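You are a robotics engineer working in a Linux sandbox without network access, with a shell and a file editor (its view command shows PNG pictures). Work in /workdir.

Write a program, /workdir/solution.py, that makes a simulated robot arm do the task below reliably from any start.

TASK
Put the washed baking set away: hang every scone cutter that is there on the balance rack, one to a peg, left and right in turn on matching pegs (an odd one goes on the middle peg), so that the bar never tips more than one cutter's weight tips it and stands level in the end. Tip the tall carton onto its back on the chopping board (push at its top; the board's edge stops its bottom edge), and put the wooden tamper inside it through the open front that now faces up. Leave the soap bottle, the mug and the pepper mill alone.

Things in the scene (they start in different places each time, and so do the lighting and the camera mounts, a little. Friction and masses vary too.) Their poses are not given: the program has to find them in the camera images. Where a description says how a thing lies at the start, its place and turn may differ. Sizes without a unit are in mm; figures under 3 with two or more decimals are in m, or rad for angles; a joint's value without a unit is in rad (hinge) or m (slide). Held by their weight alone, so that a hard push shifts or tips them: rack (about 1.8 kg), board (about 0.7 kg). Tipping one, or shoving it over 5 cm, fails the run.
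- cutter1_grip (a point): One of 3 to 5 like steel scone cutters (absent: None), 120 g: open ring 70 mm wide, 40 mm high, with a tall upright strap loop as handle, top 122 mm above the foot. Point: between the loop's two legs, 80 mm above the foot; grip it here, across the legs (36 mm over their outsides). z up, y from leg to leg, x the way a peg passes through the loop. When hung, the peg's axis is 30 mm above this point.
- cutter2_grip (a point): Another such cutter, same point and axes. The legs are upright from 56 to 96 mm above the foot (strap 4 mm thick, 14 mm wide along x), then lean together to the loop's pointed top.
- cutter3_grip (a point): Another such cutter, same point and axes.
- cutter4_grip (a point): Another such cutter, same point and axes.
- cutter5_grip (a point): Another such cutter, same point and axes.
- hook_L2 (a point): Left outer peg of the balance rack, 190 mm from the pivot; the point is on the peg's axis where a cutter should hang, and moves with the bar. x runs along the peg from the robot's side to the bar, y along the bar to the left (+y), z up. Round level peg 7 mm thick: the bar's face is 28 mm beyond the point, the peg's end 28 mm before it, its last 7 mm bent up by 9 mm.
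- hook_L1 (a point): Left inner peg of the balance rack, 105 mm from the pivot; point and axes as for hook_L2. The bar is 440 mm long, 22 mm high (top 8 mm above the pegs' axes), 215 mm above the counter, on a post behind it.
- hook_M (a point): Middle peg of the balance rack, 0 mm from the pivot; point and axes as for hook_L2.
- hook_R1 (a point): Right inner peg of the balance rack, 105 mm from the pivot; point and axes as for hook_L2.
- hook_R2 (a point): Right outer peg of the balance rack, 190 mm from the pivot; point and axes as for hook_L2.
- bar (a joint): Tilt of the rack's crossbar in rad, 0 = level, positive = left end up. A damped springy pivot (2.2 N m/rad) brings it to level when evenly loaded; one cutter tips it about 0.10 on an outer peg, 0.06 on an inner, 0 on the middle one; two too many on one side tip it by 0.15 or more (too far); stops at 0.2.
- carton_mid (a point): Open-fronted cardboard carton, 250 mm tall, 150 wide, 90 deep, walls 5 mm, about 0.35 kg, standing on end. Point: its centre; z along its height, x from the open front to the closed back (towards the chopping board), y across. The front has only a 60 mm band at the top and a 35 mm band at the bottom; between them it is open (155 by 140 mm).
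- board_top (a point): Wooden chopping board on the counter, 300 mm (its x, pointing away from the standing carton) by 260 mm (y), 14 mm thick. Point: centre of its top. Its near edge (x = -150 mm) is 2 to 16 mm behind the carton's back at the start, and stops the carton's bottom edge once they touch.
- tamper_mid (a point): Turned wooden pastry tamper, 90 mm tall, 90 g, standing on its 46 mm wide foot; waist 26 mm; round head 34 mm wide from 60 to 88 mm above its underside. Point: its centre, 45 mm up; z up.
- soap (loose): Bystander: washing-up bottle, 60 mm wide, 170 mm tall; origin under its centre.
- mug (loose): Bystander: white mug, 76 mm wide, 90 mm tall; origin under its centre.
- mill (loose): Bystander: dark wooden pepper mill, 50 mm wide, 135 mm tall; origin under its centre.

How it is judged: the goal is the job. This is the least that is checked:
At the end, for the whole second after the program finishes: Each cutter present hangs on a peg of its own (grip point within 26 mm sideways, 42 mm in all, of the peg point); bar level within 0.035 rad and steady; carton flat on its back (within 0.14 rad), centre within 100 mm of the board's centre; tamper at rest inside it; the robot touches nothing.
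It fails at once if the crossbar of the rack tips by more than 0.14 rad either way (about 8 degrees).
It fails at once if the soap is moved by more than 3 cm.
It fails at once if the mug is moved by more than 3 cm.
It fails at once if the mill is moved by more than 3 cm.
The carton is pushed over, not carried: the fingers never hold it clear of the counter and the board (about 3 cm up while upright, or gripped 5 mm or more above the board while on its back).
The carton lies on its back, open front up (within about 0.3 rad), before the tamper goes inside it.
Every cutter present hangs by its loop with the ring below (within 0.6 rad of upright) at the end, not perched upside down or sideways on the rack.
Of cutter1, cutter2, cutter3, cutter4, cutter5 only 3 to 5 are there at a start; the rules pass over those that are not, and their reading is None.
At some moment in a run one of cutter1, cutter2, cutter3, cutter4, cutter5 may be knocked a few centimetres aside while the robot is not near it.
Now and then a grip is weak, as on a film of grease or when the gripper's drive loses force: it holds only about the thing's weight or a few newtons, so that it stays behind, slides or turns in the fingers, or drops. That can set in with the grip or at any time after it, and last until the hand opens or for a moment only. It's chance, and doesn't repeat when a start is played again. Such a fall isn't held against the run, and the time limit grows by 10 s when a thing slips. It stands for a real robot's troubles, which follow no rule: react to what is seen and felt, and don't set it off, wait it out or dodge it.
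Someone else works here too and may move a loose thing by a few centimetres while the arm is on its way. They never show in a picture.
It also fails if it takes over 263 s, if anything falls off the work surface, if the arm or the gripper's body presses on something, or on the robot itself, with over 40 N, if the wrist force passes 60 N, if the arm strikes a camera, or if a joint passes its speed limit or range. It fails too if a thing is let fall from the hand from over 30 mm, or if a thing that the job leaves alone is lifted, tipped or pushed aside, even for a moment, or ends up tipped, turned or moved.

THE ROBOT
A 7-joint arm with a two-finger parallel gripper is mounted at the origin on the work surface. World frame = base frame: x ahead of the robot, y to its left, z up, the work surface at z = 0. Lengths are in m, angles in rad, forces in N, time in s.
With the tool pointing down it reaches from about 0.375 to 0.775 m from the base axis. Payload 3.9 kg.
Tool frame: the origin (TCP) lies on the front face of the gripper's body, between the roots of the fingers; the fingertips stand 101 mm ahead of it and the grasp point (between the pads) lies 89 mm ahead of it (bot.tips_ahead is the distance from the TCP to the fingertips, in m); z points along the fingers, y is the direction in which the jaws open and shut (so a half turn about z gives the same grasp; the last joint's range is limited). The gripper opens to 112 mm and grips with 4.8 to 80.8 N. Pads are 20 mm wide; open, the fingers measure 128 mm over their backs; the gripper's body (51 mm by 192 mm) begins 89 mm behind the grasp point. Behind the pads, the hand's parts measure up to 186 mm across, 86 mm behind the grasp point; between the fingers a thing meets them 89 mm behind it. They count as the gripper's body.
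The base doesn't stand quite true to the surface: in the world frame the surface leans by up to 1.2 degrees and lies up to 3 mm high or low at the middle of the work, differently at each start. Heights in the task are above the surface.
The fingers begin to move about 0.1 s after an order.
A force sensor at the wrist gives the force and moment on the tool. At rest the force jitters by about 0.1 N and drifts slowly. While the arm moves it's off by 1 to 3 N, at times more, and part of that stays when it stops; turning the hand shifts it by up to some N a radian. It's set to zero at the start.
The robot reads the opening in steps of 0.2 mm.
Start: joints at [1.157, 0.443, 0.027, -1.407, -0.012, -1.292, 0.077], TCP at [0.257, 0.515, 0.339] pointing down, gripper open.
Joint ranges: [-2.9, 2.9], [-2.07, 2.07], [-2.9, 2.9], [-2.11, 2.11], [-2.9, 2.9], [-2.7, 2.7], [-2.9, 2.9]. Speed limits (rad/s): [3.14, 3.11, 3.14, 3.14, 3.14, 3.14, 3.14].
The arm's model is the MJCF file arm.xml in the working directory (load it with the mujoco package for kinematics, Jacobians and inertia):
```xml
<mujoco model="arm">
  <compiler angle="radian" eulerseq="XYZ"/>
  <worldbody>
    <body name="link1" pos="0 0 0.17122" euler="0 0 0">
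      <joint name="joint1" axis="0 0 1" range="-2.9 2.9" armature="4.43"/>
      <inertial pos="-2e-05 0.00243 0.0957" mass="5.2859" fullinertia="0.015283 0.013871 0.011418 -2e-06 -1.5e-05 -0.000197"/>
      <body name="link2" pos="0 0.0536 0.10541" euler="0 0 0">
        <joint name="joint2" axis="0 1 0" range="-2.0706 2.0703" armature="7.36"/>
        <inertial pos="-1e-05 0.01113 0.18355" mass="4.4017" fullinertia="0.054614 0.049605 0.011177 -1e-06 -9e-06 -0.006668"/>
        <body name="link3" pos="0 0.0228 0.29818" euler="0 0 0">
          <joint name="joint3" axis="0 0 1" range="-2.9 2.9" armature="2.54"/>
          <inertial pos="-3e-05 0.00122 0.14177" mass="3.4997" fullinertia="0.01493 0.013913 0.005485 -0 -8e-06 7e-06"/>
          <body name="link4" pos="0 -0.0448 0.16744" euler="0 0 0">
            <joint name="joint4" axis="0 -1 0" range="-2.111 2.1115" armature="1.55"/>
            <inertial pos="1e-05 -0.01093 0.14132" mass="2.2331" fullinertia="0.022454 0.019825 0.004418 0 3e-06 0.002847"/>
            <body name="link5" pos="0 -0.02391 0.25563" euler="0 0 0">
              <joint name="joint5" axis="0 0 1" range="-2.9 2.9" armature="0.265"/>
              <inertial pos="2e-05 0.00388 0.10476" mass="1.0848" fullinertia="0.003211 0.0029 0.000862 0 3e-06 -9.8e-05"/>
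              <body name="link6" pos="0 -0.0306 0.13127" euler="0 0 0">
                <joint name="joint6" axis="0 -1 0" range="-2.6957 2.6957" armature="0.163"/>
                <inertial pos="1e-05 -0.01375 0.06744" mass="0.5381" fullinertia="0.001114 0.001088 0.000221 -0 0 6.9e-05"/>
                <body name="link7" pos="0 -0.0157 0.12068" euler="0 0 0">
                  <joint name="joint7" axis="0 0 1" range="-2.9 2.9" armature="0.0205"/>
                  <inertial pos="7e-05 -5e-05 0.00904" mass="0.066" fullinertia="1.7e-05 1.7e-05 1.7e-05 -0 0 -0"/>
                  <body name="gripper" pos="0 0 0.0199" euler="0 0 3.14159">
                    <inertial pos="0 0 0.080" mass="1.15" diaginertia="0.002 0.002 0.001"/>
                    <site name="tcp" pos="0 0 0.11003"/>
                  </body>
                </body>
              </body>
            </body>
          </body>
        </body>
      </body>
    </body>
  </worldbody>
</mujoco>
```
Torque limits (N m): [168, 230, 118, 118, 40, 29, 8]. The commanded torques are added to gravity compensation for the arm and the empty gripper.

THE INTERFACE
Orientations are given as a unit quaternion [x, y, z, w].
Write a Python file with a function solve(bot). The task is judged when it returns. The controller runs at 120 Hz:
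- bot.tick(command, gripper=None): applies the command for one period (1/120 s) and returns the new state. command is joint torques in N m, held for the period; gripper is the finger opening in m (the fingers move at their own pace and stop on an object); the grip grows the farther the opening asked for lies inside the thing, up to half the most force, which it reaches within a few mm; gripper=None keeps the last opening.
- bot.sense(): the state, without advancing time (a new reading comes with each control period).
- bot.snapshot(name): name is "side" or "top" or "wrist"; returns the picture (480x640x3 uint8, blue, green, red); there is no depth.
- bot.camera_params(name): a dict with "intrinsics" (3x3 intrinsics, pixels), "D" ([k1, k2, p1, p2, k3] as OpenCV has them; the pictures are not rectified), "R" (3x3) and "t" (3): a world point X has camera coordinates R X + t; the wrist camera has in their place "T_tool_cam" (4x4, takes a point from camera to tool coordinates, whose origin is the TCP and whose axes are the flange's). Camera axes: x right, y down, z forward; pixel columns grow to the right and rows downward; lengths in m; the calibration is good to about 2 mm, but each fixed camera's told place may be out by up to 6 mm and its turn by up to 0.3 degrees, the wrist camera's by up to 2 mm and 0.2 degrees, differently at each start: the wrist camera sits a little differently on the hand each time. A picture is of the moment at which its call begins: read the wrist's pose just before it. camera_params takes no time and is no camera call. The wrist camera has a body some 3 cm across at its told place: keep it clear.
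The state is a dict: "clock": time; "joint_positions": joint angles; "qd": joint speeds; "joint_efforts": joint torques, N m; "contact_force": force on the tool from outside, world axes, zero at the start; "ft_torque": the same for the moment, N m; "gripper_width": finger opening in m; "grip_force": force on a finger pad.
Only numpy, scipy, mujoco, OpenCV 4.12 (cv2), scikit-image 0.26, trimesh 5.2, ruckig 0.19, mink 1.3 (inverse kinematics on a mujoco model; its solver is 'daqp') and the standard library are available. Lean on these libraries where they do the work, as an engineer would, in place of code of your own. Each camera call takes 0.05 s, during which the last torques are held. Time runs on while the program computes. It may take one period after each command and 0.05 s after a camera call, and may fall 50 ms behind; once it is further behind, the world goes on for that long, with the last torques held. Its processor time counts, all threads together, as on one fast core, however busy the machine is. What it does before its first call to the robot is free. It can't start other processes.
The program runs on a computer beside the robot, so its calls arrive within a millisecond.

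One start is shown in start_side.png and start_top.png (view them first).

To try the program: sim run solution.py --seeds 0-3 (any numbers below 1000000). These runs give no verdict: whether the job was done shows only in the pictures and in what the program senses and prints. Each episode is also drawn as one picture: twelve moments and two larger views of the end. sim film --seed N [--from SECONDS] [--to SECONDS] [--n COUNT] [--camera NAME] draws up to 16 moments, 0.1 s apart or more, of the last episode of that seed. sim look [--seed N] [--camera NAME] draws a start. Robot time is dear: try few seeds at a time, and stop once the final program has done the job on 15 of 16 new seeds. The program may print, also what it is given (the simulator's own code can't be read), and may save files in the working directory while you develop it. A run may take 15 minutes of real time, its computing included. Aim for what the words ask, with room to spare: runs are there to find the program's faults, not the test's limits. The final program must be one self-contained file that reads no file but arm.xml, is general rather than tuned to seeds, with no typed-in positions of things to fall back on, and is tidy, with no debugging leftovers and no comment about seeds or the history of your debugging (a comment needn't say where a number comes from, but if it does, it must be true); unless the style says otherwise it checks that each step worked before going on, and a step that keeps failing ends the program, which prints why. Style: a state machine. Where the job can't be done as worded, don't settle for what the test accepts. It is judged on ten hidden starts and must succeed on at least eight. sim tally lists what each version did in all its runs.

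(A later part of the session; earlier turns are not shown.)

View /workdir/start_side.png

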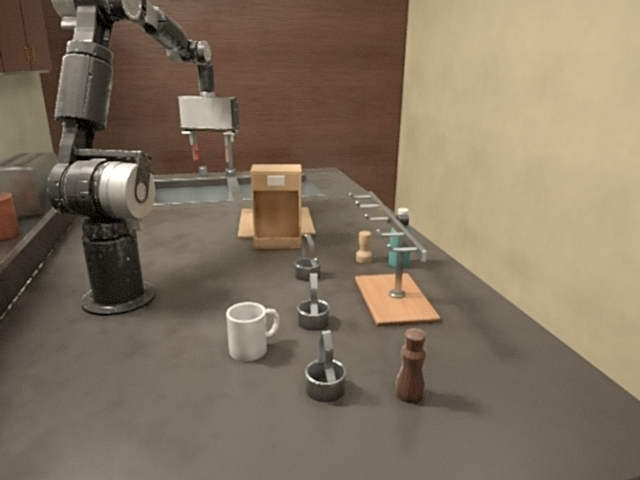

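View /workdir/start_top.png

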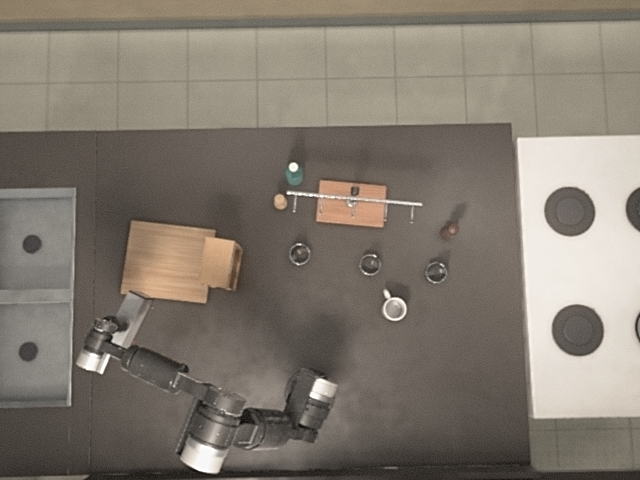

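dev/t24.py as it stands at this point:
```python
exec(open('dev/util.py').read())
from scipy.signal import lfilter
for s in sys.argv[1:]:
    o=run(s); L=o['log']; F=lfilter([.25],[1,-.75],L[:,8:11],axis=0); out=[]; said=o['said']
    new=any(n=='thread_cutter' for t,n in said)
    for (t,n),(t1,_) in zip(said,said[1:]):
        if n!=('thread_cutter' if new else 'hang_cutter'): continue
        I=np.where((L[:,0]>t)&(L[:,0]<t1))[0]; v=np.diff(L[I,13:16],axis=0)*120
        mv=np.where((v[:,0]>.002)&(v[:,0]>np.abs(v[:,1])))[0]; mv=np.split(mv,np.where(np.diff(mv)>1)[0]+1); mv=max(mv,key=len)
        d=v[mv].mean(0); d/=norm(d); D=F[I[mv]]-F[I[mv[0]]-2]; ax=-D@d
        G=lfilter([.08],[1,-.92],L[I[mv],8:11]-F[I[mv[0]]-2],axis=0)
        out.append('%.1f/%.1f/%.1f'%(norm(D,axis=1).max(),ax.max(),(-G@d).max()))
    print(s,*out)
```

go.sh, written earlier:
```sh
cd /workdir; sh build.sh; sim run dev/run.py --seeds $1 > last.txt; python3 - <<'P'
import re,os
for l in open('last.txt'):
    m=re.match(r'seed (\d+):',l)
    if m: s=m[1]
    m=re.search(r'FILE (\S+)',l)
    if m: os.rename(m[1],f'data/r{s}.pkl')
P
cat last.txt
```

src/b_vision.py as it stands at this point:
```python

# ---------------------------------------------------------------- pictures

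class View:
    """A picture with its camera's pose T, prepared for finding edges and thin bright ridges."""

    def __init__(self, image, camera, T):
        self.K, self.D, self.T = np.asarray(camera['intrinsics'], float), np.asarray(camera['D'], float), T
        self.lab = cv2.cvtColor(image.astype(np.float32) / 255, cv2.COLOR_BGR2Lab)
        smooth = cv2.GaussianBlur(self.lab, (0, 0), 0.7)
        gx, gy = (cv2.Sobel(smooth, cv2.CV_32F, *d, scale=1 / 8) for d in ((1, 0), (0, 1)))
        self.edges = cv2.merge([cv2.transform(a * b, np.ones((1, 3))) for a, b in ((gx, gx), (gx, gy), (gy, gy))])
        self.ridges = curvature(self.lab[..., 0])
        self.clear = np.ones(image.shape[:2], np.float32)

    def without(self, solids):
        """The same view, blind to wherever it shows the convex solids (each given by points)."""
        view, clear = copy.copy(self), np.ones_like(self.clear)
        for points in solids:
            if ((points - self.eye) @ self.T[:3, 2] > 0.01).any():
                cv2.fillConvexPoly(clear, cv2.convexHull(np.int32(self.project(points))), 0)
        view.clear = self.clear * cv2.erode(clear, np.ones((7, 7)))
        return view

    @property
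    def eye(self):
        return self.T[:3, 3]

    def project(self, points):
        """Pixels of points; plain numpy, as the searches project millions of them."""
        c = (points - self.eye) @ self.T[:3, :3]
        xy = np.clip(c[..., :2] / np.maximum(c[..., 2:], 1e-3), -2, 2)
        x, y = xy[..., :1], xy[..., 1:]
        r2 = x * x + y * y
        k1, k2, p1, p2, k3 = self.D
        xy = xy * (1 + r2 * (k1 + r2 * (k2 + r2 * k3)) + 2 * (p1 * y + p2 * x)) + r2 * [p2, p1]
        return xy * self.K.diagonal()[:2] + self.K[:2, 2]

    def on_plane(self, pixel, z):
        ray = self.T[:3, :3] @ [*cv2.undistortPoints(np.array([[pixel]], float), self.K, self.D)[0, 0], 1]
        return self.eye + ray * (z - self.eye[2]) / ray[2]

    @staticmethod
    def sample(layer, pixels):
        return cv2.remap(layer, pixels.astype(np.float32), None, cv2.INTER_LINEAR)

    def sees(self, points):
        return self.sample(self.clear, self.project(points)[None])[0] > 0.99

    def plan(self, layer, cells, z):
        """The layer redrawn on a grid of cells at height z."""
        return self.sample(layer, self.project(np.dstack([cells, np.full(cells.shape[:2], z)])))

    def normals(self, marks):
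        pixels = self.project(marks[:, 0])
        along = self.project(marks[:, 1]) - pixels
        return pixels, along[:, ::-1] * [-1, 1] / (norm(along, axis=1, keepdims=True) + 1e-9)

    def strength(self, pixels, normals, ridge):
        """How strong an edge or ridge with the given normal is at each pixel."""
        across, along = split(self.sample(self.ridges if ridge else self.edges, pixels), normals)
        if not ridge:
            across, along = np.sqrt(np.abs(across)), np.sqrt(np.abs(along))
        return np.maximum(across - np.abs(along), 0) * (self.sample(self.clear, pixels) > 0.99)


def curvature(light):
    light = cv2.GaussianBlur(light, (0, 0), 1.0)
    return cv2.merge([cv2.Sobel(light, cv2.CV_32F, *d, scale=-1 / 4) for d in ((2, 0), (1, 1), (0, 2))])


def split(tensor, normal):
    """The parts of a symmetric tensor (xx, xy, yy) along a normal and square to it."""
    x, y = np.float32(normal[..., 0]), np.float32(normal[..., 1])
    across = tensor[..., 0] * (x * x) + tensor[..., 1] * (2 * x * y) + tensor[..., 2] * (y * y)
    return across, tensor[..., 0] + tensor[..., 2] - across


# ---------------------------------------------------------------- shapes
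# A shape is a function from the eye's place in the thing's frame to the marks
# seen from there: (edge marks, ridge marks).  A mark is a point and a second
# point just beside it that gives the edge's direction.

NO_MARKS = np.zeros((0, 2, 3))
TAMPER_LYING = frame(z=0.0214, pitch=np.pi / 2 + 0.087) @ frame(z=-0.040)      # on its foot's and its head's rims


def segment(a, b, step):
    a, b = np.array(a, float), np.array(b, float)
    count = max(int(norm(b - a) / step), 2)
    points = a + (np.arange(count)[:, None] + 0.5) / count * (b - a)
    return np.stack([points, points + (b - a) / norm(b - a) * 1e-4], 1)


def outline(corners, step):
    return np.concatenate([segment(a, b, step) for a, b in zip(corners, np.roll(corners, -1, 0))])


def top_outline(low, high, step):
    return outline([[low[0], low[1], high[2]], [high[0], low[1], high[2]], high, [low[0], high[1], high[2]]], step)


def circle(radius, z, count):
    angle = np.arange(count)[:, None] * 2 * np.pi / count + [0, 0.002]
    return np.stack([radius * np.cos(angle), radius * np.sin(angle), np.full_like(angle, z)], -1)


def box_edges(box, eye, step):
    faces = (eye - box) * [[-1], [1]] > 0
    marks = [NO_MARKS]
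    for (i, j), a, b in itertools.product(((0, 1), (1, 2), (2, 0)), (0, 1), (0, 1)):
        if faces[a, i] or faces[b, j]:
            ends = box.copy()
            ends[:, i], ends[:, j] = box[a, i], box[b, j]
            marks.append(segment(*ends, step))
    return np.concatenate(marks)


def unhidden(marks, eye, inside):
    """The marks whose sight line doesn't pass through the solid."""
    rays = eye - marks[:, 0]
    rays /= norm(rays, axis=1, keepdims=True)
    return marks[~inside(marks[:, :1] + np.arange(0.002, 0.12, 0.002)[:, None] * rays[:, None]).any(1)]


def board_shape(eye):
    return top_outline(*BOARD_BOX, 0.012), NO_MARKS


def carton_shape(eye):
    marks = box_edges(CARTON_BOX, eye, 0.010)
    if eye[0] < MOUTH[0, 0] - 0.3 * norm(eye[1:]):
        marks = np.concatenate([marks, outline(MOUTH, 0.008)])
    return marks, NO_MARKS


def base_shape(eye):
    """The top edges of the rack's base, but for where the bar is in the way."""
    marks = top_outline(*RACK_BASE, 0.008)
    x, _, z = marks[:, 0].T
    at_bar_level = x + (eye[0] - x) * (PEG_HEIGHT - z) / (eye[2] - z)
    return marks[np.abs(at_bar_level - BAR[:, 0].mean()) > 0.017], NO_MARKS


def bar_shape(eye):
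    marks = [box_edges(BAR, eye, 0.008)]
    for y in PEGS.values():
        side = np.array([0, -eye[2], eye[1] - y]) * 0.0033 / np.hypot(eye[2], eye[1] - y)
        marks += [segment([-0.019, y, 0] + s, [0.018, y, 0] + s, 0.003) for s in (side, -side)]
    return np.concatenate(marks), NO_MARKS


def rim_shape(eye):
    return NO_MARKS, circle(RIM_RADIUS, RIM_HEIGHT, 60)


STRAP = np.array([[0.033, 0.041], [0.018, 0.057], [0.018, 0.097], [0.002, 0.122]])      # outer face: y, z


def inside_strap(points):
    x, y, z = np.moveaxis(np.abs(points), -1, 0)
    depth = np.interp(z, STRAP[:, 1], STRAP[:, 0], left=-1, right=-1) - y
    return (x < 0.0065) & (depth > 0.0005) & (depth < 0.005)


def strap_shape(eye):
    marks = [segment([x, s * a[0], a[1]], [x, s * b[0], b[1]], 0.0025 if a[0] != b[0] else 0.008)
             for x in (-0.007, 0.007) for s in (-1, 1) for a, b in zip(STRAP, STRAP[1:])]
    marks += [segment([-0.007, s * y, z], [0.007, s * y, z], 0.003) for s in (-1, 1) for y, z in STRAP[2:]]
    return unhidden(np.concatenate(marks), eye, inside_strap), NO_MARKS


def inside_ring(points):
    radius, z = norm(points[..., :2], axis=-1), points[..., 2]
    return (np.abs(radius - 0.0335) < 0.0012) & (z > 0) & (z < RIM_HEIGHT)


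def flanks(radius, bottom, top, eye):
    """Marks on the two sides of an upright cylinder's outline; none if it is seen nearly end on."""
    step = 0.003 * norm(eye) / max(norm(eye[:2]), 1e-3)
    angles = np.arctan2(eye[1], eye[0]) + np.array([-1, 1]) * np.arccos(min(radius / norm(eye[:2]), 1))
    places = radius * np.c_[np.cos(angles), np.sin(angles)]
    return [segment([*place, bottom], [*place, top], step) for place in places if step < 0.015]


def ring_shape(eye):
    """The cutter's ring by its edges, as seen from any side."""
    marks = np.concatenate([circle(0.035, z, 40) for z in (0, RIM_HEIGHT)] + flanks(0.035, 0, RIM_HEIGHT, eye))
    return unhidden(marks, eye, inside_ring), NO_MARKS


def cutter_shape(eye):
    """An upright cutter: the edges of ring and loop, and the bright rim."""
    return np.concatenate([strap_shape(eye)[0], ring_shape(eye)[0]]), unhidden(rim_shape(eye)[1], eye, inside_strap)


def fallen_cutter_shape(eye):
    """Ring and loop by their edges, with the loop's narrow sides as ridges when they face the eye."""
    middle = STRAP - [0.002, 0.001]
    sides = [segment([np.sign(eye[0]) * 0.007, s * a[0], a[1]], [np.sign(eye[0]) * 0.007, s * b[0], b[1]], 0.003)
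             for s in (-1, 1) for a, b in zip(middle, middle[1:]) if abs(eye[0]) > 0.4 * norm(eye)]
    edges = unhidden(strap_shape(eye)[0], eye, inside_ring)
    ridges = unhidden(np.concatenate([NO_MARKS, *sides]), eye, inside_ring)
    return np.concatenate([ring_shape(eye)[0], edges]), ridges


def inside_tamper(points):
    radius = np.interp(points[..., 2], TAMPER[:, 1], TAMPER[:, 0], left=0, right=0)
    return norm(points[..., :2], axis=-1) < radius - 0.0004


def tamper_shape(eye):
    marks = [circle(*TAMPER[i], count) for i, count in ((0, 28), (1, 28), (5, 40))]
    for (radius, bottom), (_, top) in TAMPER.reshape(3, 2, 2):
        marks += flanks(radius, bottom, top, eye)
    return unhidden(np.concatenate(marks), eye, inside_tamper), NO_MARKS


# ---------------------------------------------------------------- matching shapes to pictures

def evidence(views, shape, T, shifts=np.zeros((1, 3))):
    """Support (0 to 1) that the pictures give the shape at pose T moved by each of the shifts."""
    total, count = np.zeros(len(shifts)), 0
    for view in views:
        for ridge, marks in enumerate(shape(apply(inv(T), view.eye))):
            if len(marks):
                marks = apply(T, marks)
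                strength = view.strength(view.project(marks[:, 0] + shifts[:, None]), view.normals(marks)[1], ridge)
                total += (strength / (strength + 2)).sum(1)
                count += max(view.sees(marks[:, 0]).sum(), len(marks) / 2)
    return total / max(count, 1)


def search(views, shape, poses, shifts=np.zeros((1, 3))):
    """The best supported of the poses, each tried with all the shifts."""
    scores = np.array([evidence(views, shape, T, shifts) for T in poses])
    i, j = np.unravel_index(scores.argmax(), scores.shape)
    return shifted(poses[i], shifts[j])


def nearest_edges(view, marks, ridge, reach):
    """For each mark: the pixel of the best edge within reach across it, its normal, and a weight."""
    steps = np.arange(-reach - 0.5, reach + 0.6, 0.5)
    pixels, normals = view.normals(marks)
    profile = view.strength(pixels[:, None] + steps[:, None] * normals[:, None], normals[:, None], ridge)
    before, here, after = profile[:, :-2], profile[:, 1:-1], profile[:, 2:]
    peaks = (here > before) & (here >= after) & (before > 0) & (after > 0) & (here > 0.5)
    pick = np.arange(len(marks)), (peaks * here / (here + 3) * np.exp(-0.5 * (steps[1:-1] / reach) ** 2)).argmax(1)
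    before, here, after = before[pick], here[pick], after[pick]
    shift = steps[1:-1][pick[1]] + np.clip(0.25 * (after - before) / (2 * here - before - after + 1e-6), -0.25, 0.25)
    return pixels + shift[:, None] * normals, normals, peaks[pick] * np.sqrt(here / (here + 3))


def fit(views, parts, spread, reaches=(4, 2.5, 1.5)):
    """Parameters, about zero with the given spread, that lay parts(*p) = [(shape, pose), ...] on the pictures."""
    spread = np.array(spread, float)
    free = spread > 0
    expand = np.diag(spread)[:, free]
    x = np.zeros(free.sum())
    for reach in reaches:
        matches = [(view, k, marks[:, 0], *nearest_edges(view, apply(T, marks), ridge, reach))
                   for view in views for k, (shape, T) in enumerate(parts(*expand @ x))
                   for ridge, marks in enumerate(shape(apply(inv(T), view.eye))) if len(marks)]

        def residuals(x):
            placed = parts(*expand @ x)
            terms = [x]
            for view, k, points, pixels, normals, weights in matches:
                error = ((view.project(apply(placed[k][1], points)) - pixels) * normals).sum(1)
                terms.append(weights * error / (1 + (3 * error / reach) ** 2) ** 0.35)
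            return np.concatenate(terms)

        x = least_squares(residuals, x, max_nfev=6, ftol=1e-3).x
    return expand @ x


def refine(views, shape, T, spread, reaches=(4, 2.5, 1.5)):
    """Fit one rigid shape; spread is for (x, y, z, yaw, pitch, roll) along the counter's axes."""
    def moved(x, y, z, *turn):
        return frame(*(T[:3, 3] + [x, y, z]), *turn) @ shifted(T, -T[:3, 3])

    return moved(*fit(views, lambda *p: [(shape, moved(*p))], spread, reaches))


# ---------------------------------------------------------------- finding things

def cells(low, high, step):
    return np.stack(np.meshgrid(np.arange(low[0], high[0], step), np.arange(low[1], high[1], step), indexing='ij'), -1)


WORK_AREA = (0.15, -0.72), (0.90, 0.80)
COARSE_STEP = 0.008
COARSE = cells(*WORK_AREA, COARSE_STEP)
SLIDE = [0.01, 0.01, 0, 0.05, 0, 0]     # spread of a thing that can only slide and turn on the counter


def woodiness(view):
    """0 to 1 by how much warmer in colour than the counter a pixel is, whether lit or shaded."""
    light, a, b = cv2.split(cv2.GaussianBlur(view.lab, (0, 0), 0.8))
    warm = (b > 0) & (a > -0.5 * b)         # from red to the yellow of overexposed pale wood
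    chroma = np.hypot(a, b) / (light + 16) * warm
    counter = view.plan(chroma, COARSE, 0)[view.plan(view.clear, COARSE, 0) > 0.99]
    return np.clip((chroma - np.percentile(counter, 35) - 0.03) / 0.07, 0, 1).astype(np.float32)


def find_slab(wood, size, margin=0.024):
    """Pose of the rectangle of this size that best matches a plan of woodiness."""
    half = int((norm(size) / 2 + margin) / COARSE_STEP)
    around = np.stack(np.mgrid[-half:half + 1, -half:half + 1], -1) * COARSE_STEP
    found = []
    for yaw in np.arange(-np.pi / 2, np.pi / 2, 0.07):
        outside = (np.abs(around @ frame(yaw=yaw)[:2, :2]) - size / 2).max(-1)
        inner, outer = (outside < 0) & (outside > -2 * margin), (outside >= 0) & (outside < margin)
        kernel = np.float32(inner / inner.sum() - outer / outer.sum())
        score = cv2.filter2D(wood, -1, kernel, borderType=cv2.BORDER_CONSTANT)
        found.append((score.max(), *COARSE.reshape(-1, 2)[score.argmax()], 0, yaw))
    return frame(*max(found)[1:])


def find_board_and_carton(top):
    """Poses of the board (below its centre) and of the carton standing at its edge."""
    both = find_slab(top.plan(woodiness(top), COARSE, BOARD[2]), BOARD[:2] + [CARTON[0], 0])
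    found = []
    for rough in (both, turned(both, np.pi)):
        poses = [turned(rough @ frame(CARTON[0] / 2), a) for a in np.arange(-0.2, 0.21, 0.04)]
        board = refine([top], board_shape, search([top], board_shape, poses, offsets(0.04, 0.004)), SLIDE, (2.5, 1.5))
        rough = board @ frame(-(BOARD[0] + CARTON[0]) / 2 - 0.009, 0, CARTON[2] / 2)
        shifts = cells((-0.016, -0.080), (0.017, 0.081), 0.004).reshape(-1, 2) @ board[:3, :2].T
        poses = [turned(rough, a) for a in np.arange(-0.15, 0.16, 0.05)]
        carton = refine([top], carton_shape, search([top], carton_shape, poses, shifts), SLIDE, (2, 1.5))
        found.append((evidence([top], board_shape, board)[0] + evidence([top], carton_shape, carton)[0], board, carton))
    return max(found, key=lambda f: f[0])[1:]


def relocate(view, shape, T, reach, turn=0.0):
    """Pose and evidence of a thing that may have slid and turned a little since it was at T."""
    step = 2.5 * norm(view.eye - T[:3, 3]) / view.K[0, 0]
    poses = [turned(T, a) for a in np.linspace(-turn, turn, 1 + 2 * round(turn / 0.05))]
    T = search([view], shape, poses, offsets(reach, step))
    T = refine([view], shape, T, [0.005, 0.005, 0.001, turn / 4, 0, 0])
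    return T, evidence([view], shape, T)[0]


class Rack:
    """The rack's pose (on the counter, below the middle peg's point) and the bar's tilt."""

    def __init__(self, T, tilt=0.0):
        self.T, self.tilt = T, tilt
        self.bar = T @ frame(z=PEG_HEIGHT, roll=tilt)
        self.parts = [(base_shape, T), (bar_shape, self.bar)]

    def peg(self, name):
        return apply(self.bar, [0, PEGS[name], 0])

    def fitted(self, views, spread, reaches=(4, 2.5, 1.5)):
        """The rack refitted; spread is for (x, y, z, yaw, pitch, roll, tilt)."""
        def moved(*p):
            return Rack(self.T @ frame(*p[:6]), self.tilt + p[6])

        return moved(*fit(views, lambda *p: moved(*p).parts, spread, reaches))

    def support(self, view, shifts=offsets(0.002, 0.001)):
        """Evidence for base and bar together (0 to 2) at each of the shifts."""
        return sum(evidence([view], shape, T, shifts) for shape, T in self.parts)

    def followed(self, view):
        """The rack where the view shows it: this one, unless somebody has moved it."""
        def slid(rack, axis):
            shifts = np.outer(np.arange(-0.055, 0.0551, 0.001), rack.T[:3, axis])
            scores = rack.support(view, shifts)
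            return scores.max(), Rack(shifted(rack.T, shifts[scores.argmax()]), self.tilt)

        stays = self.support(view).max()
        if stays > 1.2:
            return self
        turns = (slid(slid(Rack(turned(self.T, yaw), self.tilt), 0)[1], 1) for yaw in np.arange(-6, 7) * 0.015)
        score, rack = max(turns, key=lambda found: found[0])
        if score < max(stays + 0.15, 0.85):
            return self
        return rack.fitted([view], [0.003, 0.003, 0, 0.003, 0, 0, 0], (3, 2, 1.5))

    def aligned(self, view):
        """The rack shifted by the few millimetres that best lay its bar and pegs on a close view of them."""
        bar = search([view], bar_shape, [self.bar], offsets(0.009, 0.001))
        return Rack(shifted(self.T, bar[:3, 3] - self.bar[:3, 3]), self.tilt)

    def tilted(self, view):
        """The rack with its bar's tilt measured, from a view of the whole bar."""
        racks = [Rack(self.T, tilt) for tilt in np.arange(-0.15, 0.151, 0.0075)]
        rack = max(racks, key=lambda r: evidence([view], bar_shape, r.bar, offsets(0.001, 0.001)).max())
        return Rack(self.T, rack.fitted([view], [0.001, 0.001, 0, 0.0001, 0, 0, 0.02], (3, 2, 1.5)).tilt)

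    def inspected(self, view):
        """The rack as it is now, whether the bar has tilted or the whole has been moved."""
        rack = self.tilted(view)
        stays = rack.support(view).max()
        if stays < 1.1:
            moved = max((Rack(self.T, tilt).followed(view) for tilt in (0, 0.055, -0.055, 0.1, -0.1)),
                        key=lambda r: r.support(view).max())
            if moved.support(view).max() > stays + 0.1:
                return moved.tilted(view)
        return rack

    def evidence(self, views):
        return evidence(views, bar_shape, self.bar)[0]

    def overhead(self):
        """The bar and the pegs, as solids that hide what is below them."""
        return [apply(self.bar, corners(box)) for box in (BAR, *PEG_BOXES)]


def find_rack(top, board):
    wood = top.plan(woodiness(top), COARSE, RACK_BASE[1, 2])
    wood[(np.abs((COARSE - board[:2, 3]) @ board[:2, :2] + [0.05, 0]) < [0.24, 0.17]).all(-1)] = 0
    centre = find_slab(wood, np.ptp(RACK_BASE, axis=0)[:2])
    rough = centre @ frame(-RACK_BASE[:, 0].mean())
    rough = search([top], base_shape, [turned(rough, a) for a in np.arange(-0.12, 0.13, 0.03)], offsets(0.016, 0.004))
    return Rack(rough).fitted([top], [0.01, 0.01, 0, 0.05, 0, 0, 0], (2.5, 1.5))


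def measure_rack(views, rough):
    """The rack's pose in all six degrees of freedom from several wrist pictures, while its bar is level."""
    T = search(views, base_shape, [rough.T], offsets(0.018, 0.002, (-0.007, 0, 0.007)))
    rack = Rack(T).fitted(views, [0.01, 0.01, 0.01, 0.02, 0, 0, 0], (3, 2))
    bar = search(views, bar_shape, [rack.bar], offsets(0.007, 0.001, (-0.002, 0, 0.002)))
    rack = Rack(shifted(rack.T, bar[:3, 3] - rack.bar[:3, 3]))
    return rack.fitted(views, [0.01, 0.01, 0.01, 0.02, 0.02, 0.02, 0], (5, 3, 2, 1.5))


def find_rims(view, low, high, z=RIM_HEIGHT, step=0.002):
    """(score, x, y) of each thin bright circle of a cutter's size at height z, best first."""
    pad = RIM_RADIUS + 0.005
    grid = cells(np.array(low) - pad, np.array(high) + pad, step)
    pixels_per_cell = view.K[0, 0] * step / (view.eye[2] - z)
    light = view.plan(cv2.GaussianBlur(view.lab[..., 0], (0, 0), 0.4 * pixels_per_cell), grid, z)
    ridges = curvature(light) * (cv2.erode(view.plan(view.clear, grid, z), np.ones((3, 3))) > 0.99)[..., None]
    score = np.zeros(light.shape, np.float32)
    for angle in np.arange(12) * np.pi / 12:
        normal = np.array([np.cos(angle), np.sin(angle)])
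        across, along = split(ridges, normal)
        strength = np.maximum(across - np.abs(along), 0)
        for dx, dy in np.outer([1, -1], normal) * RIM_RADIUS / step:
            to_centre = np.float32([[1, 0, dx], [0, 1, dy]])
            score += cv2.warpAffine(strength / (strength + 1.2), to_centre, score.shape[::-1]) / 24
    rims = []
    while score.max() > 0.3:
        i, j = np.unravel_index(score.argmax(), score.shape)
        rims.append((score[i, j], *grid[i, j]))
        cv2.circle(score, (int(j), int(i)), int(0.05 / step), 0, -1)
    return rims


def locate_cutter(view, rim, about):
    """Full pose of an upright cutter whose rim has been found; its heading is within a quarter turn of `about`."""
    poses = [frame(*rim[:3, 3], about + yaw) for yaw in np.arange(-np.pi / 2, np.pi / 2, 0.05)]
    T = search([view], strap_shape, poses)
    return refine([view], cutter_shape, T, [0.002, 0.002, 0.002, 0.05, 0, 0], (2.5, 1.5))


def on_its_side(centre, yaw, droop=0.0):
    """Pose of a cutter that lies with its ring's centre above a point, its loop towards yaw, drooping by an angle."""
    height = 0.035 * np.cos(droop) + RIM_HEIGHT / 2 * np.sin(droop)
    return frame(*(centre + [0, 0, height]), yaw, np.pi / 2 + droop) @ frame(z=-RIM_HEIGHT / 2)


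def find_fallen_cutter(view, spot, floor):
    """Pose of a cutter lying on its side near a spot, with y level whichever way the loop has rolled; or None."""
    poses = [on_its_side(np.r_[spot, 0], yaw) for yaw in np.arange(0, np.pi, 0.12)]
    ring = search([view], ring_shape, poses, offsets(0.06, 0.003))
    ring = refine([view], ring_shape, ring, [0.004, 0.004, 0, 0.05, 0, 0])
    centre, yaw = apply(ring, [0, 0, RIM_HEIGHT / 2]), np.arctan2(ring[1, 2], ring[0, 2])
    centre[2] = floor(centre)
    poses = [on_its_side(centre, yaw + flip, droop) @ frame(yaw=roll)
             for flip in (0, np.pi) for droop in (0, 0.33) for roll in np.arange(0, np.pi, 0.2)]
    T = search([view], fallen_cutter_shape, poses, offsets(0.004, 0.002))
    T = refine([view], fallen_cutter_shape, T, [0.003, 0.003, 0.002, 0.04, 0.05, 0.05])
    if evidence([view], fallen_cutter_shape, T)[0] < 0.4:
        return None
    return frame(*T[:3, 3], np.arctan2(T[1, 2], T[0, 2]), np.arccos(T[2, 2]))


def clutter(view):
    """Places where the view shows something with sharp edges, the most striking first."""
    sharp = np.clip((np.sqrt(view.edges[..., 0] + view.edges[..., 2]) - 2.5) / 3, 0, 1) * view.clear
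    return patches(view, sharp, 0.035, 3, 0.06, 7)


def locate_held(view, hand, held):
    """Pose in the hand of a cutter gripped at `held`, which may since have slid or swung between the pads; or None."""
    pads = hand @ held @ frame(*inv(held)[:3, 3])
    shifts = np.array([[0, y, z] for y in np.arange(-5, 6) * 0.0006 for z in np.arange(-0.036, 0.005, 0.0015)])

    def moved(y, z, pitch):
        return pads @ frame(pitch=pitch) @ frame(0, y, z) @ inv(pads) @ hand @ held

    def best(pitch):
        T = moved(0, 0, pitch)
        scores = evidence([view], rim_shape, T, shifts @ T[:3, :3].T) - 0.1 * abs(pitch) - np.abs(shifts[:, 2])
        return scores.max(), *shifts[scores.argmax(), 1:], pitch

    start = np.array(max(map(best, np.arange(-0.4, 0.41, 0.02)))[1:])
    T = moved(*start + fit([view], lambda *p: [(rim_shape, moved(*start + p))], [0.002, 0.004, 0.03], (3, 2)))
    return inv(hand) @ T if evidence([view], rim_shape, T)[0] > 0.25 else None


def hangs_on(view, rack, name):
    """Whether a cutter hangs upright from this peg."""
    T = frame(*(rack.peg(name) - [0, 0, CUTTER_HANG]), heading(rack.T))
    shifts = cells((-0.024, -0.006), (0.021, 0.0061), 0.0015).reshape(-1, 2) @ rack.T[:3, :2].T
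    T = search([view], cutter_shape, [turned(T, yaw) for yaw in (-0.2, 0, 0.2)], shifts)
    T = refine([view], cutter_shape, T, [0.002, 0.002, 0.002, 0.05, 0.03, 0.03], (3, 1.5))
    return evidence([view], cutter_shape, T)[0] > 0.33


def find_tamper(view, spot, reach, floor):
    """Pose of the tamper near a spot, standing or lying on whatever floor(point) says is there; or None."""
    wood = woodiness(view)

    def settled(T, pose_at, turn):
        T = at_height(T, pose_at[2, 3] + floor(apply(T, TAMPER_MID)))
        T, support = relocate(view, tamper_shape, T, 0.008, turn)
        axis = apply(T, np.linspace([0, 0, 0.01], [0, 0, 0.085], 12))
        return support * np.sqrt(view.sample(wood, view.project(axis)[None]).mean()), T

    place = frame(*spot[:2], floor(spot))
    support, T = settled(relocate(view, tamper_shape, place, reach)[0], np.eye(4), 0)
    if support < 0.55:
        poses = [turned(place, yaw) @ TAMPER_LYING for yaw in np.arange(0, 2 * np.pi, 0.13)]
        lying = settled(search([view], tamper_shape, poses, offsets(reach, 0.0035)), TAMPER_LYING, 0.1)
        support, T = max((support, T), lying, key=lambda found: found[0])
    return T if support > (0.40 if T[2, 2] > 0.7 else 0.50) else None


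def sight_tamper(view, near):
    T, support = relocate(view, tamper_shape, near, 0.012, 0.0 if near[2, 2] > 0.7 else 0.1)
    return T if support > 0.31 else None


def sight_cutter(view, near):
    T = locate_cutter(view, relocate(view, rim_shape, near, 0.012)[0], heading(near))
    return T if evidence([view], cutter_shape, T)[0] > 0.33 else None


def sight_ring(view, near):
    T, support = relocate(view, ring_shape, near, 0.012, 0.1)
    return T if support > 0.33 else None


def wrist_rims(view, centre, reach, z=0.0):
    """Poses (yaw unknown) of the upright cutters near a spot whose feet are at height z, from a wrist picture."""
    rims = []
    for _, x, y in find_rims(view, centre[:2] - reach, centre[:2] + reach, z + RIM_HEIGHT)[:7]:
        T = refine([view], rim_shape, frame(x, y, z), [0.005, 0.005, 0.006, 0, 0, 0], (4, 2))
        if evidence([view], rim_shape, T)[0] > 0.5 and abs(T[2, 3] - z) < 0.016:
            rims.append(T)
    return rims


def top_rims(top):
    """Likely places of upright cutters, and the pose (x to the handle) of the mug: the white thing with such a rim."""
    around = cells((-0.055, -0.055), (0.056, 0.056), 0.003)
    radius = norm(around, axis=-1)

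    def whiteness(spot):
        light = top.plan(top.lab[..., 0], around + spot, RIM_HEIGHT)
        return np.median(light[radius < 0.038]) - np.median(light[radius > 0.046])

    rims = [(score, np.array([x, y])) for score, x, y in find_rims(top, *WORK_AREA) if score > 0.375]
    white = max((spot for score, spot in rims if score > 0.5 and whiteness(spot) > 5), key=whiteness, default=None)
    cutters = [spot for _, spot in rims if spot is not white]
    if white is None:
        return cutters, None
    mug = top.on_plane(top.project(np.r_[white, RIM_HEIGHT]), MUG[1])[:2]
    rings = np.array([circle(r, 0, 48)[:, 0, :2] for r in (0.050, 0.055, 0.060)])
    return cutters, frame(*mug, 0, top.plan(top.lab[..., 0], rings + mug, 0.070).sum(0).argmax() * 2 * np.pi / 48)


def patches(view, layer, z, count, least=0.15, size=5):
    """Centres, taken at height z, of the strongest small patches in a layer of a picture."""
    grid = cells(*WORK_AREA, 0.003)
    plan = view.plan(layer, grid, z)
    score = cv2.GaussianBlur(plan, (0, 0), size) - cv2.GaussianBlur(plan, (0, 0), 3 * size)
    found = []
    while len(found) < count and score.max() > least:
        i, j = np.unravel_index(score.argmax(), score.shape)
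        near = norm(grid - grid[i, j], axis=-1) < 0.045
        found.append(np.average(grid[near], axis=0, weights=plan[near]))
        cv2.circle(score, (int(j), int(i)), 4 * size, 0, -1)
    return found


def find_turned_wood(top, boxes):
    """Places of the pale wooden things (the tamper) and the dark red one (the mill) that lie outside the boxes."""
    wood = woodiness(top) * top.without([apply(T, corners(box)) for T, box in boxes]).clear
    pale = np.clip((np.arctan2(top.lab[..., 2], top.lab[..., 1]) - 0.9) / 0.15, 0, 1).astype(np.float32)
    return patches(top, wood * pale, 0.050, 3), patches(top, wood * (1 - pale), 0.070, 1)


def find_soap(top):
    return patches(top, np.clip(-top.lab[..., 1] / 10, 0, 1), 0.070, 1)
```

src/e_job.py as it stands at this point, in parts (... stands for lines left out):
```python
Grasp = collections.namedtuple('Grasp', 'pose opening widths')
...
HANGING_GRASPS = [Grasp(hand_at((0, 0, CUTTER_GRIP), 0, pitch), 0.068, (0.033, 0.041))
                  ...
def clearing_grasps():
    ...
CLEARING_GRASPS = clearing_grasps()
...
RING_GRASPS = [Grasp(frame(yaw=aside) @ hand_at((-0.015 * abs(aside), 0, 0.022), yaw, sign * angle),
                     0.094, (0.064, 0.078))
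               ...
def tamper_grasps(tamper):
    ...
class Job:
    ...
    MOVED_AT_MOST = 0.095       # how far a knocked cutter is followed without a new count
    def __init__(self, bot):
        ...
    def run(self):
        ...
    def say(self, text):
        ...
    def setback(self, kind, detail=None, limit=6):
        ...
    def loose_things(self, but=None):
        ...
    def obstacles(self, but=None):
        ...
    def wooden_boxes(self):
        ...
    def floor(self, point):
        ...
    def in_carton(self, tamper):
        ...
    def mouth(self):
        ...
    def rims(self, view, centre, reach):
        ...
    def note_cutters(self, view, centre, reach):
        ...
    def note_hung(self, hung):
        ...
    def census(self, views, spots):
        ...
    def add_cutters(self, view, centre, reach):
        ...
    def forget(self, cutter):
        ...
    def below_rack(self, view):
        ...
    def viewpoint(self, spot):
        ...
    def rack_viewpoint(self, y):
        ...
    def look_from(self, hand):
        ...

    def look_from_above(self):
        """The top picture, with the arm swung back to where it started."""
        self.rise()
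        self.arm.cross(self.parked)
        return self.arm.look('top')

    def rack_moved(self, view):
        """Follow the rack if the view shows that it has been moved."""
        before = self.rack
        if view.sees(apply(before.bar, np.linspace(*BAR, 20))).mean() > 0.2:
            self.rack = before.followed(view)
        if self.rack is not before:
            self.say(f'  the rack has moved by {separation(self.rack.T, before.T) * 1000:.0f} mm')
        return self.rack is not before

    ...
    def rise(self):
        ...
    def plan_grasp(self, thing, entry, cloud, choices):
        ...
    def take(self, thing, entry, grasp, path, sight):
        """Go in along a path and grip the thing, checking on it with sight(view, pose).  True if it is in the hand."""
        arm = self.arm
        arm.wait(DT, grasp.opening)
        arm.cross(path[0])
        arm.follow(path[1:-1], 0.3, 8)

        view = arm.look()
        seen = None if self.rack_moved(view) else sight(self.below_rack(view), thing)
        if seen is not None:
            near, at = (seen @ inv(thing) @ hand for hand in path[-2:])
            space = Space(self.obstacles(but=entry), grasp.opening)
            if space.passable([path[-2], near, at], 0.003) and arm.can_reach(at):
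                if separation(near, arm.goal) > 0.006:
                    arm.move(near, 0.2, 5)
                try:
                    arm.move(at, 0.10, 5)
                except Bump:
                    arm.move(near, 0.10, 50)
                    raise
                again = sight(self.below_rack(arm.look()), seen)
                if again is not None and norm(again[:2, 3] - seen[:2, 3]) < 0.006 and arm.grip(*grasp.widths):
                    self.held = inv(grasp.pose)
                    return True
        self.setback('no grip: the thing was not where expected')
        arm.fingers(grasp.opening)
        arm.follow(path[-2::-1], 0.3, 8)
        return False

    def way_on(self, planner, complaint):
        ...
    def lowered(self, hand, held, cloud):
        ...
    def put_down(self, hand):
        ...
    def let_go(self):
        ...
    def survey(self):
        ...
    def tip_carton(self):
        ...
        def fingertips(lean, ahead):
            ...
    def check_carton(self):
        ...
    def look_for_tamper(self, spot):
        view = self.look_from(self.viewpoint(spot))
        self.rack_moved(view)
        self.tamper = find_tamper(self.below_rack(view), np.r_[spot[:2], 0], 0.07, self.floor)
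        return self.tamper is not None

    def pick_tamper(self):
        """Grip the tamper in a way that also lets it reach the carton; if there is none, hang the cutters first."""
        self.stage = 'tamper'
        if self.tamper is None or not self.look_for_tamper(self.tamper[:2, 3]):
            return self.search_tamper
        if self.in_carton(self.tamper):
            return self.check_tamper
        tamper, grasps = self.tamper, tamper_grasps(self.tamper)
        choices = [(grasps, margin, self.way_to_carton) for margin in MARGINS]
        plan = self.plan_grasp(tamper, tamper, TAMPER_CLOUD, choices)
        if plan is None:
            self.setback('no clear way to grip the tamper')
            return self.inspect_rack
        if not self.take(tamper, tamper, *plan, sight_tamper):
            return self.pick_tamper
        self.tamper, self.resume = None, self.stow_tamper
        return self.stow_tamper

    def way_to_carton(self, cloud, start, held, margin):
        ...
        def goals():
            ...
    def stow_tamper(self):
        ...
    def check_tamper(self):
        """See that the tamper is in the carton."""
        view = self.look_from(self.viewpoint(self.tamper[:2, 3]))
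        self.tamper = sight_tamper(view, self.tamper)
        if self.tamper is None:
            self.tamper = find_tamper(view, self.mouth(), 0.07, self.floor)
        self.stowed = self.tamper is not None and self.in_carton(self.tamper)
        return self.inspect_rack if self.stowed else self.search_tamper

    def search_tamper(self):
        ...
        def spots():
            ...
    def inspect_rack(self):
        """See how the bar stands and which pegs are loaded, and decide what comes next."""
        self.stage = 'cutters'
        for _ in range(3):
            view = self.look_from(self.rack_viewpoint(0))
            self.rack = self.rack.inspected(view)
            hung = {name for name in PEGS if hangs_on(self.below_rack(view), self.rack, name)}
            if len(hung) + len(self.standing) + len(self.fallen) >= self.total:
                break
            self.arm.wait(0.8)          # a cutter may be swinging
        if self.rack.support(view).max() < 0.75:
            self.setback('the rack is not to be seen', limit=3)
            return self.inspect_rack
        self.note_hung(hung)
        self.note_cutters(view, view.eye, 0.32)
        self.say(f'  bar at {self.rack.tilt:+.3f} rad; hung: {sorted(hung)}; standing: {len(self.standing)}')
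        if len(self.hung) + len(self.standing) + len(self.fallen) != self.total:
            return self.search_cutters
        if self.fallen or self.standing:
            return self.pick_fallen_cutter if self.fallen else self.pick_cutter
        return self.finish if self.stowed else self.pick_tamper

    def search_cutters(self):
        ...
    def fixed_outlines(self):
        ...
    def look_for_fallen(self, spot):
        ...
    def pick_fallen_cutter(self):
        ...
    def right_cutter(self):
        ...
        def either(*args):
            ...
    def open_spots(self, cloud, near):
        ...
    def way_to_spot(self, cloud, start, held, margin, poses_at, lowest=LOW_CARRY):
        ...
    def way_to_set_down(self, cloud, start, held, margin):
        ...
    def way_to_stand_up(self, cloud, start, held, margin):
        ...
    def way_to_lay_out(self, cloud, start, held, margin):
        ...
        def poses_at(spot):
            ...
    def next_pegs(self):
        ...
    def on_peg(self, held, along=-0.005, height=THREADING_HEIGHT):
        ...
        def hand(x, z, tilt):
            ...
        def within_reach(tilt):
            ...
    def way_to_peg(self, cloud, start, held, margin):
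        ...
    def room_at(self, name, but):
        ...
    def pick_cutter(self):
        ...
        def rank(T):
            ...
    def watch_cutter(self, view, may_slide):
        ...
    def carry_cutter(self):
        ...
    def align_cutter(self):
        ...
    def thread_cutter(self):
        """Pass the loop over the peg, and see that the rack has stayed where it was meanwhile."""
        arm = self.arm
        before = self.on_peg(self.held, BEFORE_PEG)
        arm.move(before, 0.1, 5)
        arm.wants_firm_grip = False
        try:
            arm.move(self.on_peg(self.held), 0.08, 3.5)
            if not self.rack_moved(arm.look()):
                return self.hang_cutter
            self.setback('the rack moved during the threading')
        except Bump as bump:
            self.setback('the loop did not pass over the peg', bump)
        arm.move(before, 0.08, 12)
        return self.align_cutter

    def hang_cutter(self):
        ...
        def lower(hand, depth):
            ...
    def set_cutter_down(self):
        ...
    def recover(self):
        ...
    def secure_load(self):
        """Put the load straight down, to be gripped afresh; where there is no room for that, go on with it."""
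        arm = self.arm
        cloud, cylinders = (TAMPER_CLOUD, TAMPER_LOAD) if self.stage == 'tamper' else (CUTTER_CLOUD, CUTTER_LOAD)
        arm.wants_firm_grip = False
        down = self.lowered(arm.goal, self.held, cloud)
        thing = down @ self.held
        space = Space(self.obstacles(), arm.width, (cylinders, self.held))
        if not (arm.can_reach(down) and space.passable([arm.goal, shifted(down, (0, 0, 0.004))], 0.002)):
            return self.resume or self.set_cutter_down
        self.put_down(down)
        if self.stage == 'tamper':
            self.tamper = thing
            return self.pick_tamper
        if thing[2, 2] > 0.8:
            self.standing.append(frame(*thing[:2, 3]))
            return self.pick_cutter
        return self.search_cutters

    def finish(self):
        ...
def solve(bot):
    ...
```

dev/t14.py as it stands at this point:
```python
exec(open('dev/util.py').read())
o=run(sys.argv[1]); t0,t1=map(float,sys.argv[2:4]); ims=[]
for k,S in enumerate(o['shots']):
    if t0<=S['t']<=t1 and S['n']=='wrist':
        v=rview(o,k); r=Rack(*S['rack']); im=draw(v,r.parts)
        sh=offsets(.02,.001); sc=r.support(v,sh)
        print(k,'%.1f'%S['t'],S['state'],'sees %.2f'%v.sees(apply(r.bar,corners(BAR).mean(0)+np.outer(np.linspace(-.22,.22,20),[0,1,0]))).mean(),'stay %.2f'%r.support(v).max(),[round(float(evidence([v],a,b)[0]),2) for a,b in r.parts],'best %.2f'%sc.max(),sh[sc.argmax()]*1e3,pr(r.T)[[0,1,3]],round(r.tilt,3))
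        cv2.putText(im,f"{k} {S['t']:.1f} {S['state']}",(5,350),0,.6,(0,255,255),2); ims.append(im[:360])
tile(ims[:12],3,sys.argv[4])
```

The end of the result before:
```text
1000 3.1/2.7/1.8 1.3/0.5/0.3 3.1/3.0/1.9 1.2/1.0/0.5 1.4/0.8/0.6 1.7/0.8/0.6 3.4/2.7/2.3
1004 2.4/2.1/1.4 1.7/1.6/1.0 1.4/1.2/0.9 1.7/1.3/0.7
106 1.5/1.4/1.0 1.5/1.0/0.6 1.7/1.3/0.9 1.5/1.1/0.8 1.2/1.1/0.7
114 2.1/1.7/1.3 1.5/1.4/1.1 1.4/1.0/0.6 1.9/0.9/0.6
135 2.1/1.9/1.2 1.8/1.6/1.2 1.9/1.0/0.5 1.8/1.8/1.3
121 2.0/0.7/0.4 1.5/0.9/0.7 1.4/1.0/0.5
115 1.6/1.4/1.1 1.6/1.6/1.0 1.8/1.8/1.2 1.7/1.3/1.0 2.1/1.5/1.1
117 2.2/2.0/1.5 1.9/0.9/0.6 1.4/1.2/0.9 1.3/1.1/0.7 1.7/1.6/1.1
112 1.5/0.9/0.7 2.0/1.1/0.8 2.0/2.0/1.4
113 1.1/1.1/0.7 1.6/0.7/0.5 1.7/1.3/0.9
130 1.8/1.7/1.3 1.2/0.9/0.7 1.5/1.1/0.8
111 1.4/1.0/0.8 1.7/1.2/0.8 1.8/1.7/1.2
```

```bash
cd /workdir && python3 - <<'P'
def sub(f,a,b,n=1):
    s=open(f).read(); assert s.count(a)==n,(f,a,s.count(a)); open(f,'w').write(s.replace(a,b))
f='src/b_vision.py'
sub(f,'''    def followed(self, view):
        """The rack where the view shows it: this one, unless somebody has moved it."""
''','''    def confirmed_by(self, view):
        return self.support(view).max() > 0.85

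    def followed(self, view, turn):
        """The rack where the view shows it: this one, unless it has slid, or turned by up to some angle."""
''')
sub(f,"        turns = (slid(slid(Rack(turned(self.T, yaw), self.tilt), 0)[1], 1) for yaw in np.arange(-6, 7) * 0.015)",
"        yaws = np.arange(-turn, turn + 0.001, 0.015)\n        turns = (slid(slid(Rack(turned(self.T, yaw), self.tilt), 0)[1], 1) for yaw in yaws)")
sub(f,'''        stays = rack.support(view).max()
        if stays < 1.1:
            moved = max((Rack(self.T, tilt).followed(view) for tilt in (0, 0.055, -0.055, 0.1, -0.1)),
                        key=lambda r: r.support(view).max())
            if moved.support(view).max() > stays + 0.1:
                return moved.tilted(view)
        return rack
''','''        for turn, enough in ((self.SMALL_TURN, 1.1), (self.LARGE_TURN, 0.9)):
            stays = rack.support(view).max()
            if stays < enough:
                moved = max((Rack(self.T, tilt).followed(view, turn) for tilt in (0, 0.055, -0.055, 0.1, -0.1)),
                            key=lambda r: r.support(view).max())
                if moved.support(view).max() > stays + 0.1:
                    rack = moved.tilted(view)
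        return rack
''')
sub(f,'''and the bar's tilt."""

''','''and the bar's tilt."""

    SMALL_TURN, LARGE_TURN = 0.09, 0.36         # how far round it is looked for: routinely, and when it is missing

''')
f='src/e_job.py'
sub(f,"    def rack_moved(self, view):","    def rack_moved(self, view, turn=Rack.SMALL_TURN):")
sub(f,"before.followed(view)","before.followed(view, turn)")
sub(f,'''        self.rack_moved(view)
        self.rack = self.rack.aligned(view)
''','''        self.rack_moved(view, Rack.SMALL_TURN if self.rack.confirmed_by(view) else Rack.LARGE_TURN)
        if not self.rack.confirmed_by(view):
            self.setback('the rack is not seen from the peg')
            return self.secure_load
        self.rack = self.rack.aligned(view)
''')
sub(f,'''        try:
            arm.move(self.on_peg(self.held), 0.08, 3.5)
            if not self.rack_moved(arm.look()):
                return self.hang_cutter
''','''        try:        # gently: a push of 3 N on an outer peg turns the whole rack
            arm.move(self.on_peg(self.held), 0.07, 2.5 + 0.3 * self.setbacks['the loop did not pass over the peg'])
            view = arm.look()
            if self.rack.confirmed_by(view) and not self.rack_moved(view):
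                return self.hang_cutter
''')
sub(f,"if self.rack.support(view).max() < 0.75:","if not self.rack.confirmed_by(view):")
sub(f,'''            self.standing.append(frame(*thing[:2, 3]))
            return self.pick_cutter
''','''            self.standing.append(frame(*thing[:2, 3]))
            return self.inspect_rack
''')
P
cat > dev/t25.py <<'P'
exec(open('dev/util.py').read())
o=run(1000); S=o['shots']
for k in (54,55):
    v=rview(o,k); r=Rack(*S[k]['rack']); t=time.process_time(); n=r.followed(v,.36) if k==54 else r.inspected(v); print(k,pr(n.T),n.tilt,n.support(v).max(),time.process_time()-t)
for s in (106,114,135,1004,1000):
    o=run(s); S=o['shots']; print(s,[round(Rack(*S[k+1]['rack']).support(rview(o,k)).max(),2).item() for k in range(len(S)-1) if S[k]['state'] in('inspect_rack',)])
P
python3 dev/t25.py; sed -i 's/lies={.*}/lies={0:(0,-.02),1:(.01,.028),2:(.005,.02),3:(.01,-.024),4:(.02,.02)}/' dev/hook_rack.py; HOOK=dev/hook_rack.py sh go.sh 1003 | grep -vE ' (pick_cutter|carry_cutter|inspect_rack)$'; python3 dev/t24.py 1003;  python3 dev/t14.py 1003 30 213 m2.png | grep -E 'thread|align'
```

```text
54 [ 0.6192 -0.0971  0.      0.15    0.      0.    ] -0.10295809578309839 1.1007220574214287 1.899021534
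55 [ 0.6202 -0.0978  0.      0.1511  0.      0.    ] -0.10160051236908028 1.2243639380723002 12.13327313
106 [1.49, 1.37, 1.24, 1.2, 1.21, 1.13]
114 [1.6, 1.47, 1.33, 1.34, 1.29]
135 [1.58, 1.48, 1.33, 1.31, 1.25]
1004 [1.55, 1.4, 1.3, 1.24]
1000 [1.54, 1.42, 1.28, 1.25, 0.39, 0.39, 0.39, 0.39, 0.39, 0.4, 0.39, 0.38]
seed 1003: ran (140.43 s, 7.18 s of it while the program computed)
  peaks (forces smoothed over 0.04 s; joint_speed as a share of its limit): {'wrist_N': 11.63, 'joint_speed': 0.51}; upsets: ['cutter1 was moved 34 mm at 8.3 s', 'cutter3 knocked at 9.8 s']
  printed:
       0.0 s  survey
       9.9 s    5 cutters
       9.9 s  tip_carton
      16.3 s  check_carton
      17.7 s    carton on its back, 60 mm from the middle of the board
      17.7 s  pick_tamper
      22.8 s  stow_tamper
      28.5 s  check_tamper
      32.0 s    bar at -0.003 rad; hung: []; standing: 5
      40.8 s  align_cutter
      40.9 s  thread_cutter
    LIE (0, -0.02)
      42.9 s    the loop did not pass over the peg (3 N on the hand)
      43.7 s  align_cutter
      43.8 s    the rack has moved by 20 mm
      43.8 s    the cutter is not in front of its peg
      45.1 s  align_cutter
      45.2 s  thread_cutter
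      46.9 s  hang_cutter
      51.1 s    bar at -0.055 rad; hung: ['L1']; standing: 4
      59.5 s  align_cutter
      59.6 s  thread_cutter
    LIE (0.01, 0.028)
      61.6 s    the loop did not pass over the peg (3 N on the hand)
      62.4 s  align_cutter
      62.4 s    the rack has moved by 29 mm
      62.4 s    the cutter is not in front of its peg
      63.6 s  align_cutter
      63.7 s  thread_cutter
      65.3 s  hang_cutter
      69.6 s    bar at -0.003 rad; hung: ['L1', 'R1']; standing: 3
      78.1 s  align_cutter
      78.2 s  thread_cutter
    LIE (0.005, 0.02)
      80.3 s    the loop did not pass over the peg (3 N on the hand)
      81.1 s  align_cutter
      81.2 s    the rack has moved by 20 mm
      81.2 s    the cutter is not in front of its peg
      82.4 s  align_cutter
      82.5 s  thread_cutter
      84.3 s  hang_cutter
      89.4 s    bar at -0.107 rad; hung: ['L1', 'L2', 'R1']; standing: 2
      98.2 s  align_cutter
      98.3 s  thread_cutter
    LIE (0.01, -0.024)
     100.3 s    the loop did not pass over the peg (3 N on the hand)
     101.0 s  align_cutter
     101.1 s    the rack has moved by 26 mm
     101.1 s    the cutter is not in front of its peg
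     102.3 s  align_cutter
     102.4 s  thread_cutter
     104.1 s  hang_cutter
     108.9 s    bar at -0.002 rad; hung: ['L1', 'L2', 'R1', 'R2']; standing: 1
     117.0 s  align_cutter
     117.0 s  thread_cutter
    LIE (0.02, 0.02)
     119.1 s    the loop did not pass over the peg (3 N on the hand)
     119.8 s  align_cutter
     119.9 s    the rack is not seen from the peg
     119.9 s  secure_load
     124.6 s    bar at +0.001 rad; hung: ['L1', 'L2', 'R1', 'R2']; standing: 1
     131.8 s  align_cutter
     131.9 s  thread_cutter
     133.6 s  hang_cutter
     137.7 s    bar at +0.000 rad; hung: ['L1', 'L2', 'M', 'R1', 'R2']; standing: 0
     137.7 s  finish
     139.1 s  done: 5 cutters hung, bar at +0.000 rad, tamper in the carton
    FILE data/r_22965.pkl
seed 1003 drawn, picture: /workdir/pics/film_45_1003.png
1 run
1003 3.3/2.8/1.5 1.2/1.0/0.7 3.4/3.2/1.5 1.1/0.7/0.5 2.6/2.3/1.3 1.1/1.1/0.7 2.8/2.5/1.3 1.0/1.0/0.7 5.2/4.7/2.1 1.1/1.0/0.7
19 40.9 align_cutter sees 0.65 stay 1.53 [0.82, 0.71] best 1.53 [ 0. -1.  0.] [ 0.6332 -0.1257  0.0089] -0.003
20 43.8 align_cutter sees 0.65 stay 0.63 [0.32, 0.21] best 1.26 [ 2. 20.  0.] [ 0.6334 -0.1457  0.0089] -0.003
22 45.2 align_cutter sees 0.65 stay 1.53 [0.81, 0.72] best 1.53 [0. 0. 0.] [ 0.6352 -0.1254 -0.0111] -0.003
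23 46.9 thread_cutter sees 0.65 stay 1.30 [0.61, 0.68] best 1.30 [ 0. -1.  0.] [ 0.6352 -0.1254 -0.0111] -0.003
29 59.6 align_cutter sees 0.60 stay 1.40 [0.64, 0.67] best 1.40 [-1.  0.  0.] [ 0.6352 -0.1254 -0.0111] -0.055
30 62.4 align_cutter sees 0.60 stay 0.39 [0.06, 0.27] best 0.86 [ -8. -10.   0.] [ 0.6445 -0.0975 -0.0111] -0.055
32 63.7 align_cutter sees 0.60 stay 1.40 [0.68, 0.73] best 1.40 [0. 0. 0.] [ 0.6357 -0.1256  0.0011] -0.055
33 65.3 thread_cutter sees 0.65 stay 1.36 [0.72, 0.63] best 1.36 [ 0. -1.  0.] [ 0.6357 -0.1256  0.0011] -0.055
39 78.2 align_cutter sees 0.40 stay 1.14 [0.64, 0.46] best 1.14 [1. 0. 0.] [ 0.6357 -0.1256  0.0011] -0.003
40 81.2 align_cutter sees 0.40 stay 0.41 [0.09, 0.17] best 0.70 [ -2. -20.   0.] [ 0.6417 -0.1056  0.0011] -0.003
42 82.5 align_cutter sees 0.40 stay 1.16 [0.65, 0.51] best 1.16 [0. 0. 0.] [ 0.6375 -0.1255 -0.0181] -0.003
43 84.3 thread_cutter sees 0.45 stay 1.14 [0.7, 0.42] best 1.14 [ 0. -1.  0.] [ 0.6375 -0.1255 -0.0181] -0.003
49 98.3 align_cutter sees 0.45 stay 1.25 [0.56, 0.52] best 1.25 [-1.  1.  0.] [ 0.6375 -0.1255 -0.0181] -0.107
50 101.1 align_cutter sees 0.45 stay 0.29 [0.04, 0.21] best 0.70 [-7. 20.  0.] [ 0.6461 -0.1497 -0.0181] -0.107
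52 102.4 align_cutter sees 0.45 stay 1.27 [0.65, 0.61] best 1.27 [0. 0. 0.] [ 0.6374 -0.1249  0.0014] -0.107
53 104.1 thread_cutter sees 0.50 stay 1.24 [0.64, 0.55] best 1.24 [ 0. -1.  0.] [ 0.6374 -0.1249  0.0014] -0.107
59 117.0 align_cutter sees 0.60 stay 1.10 [0.54, 0.56] best 1.10 [0. 0. 0.] [ 0.6374 -0.1249  0.0014] -0.002
60 119.9 align_cutter sees 0.00 stay 0.13 [0.05, 0.06] best 1.23 [-19. -19.   0.] [ 0.6584 -0.1059  0.0014] -0.002
66 131.9 align_cutter sees 0.70 stay 1.21 [0.57, 0.64] best 1.21 [0. 0. 0.] [ 0.6398 -0.1252 -0.0009] 0.001
67 133.6 thread_cutter sees 0.75 stay 1.28 [0.65, 0.63] best 1.28 [0. 0. 0.] [ 0.6398 -0.1252 -0.0009] 0.001
```

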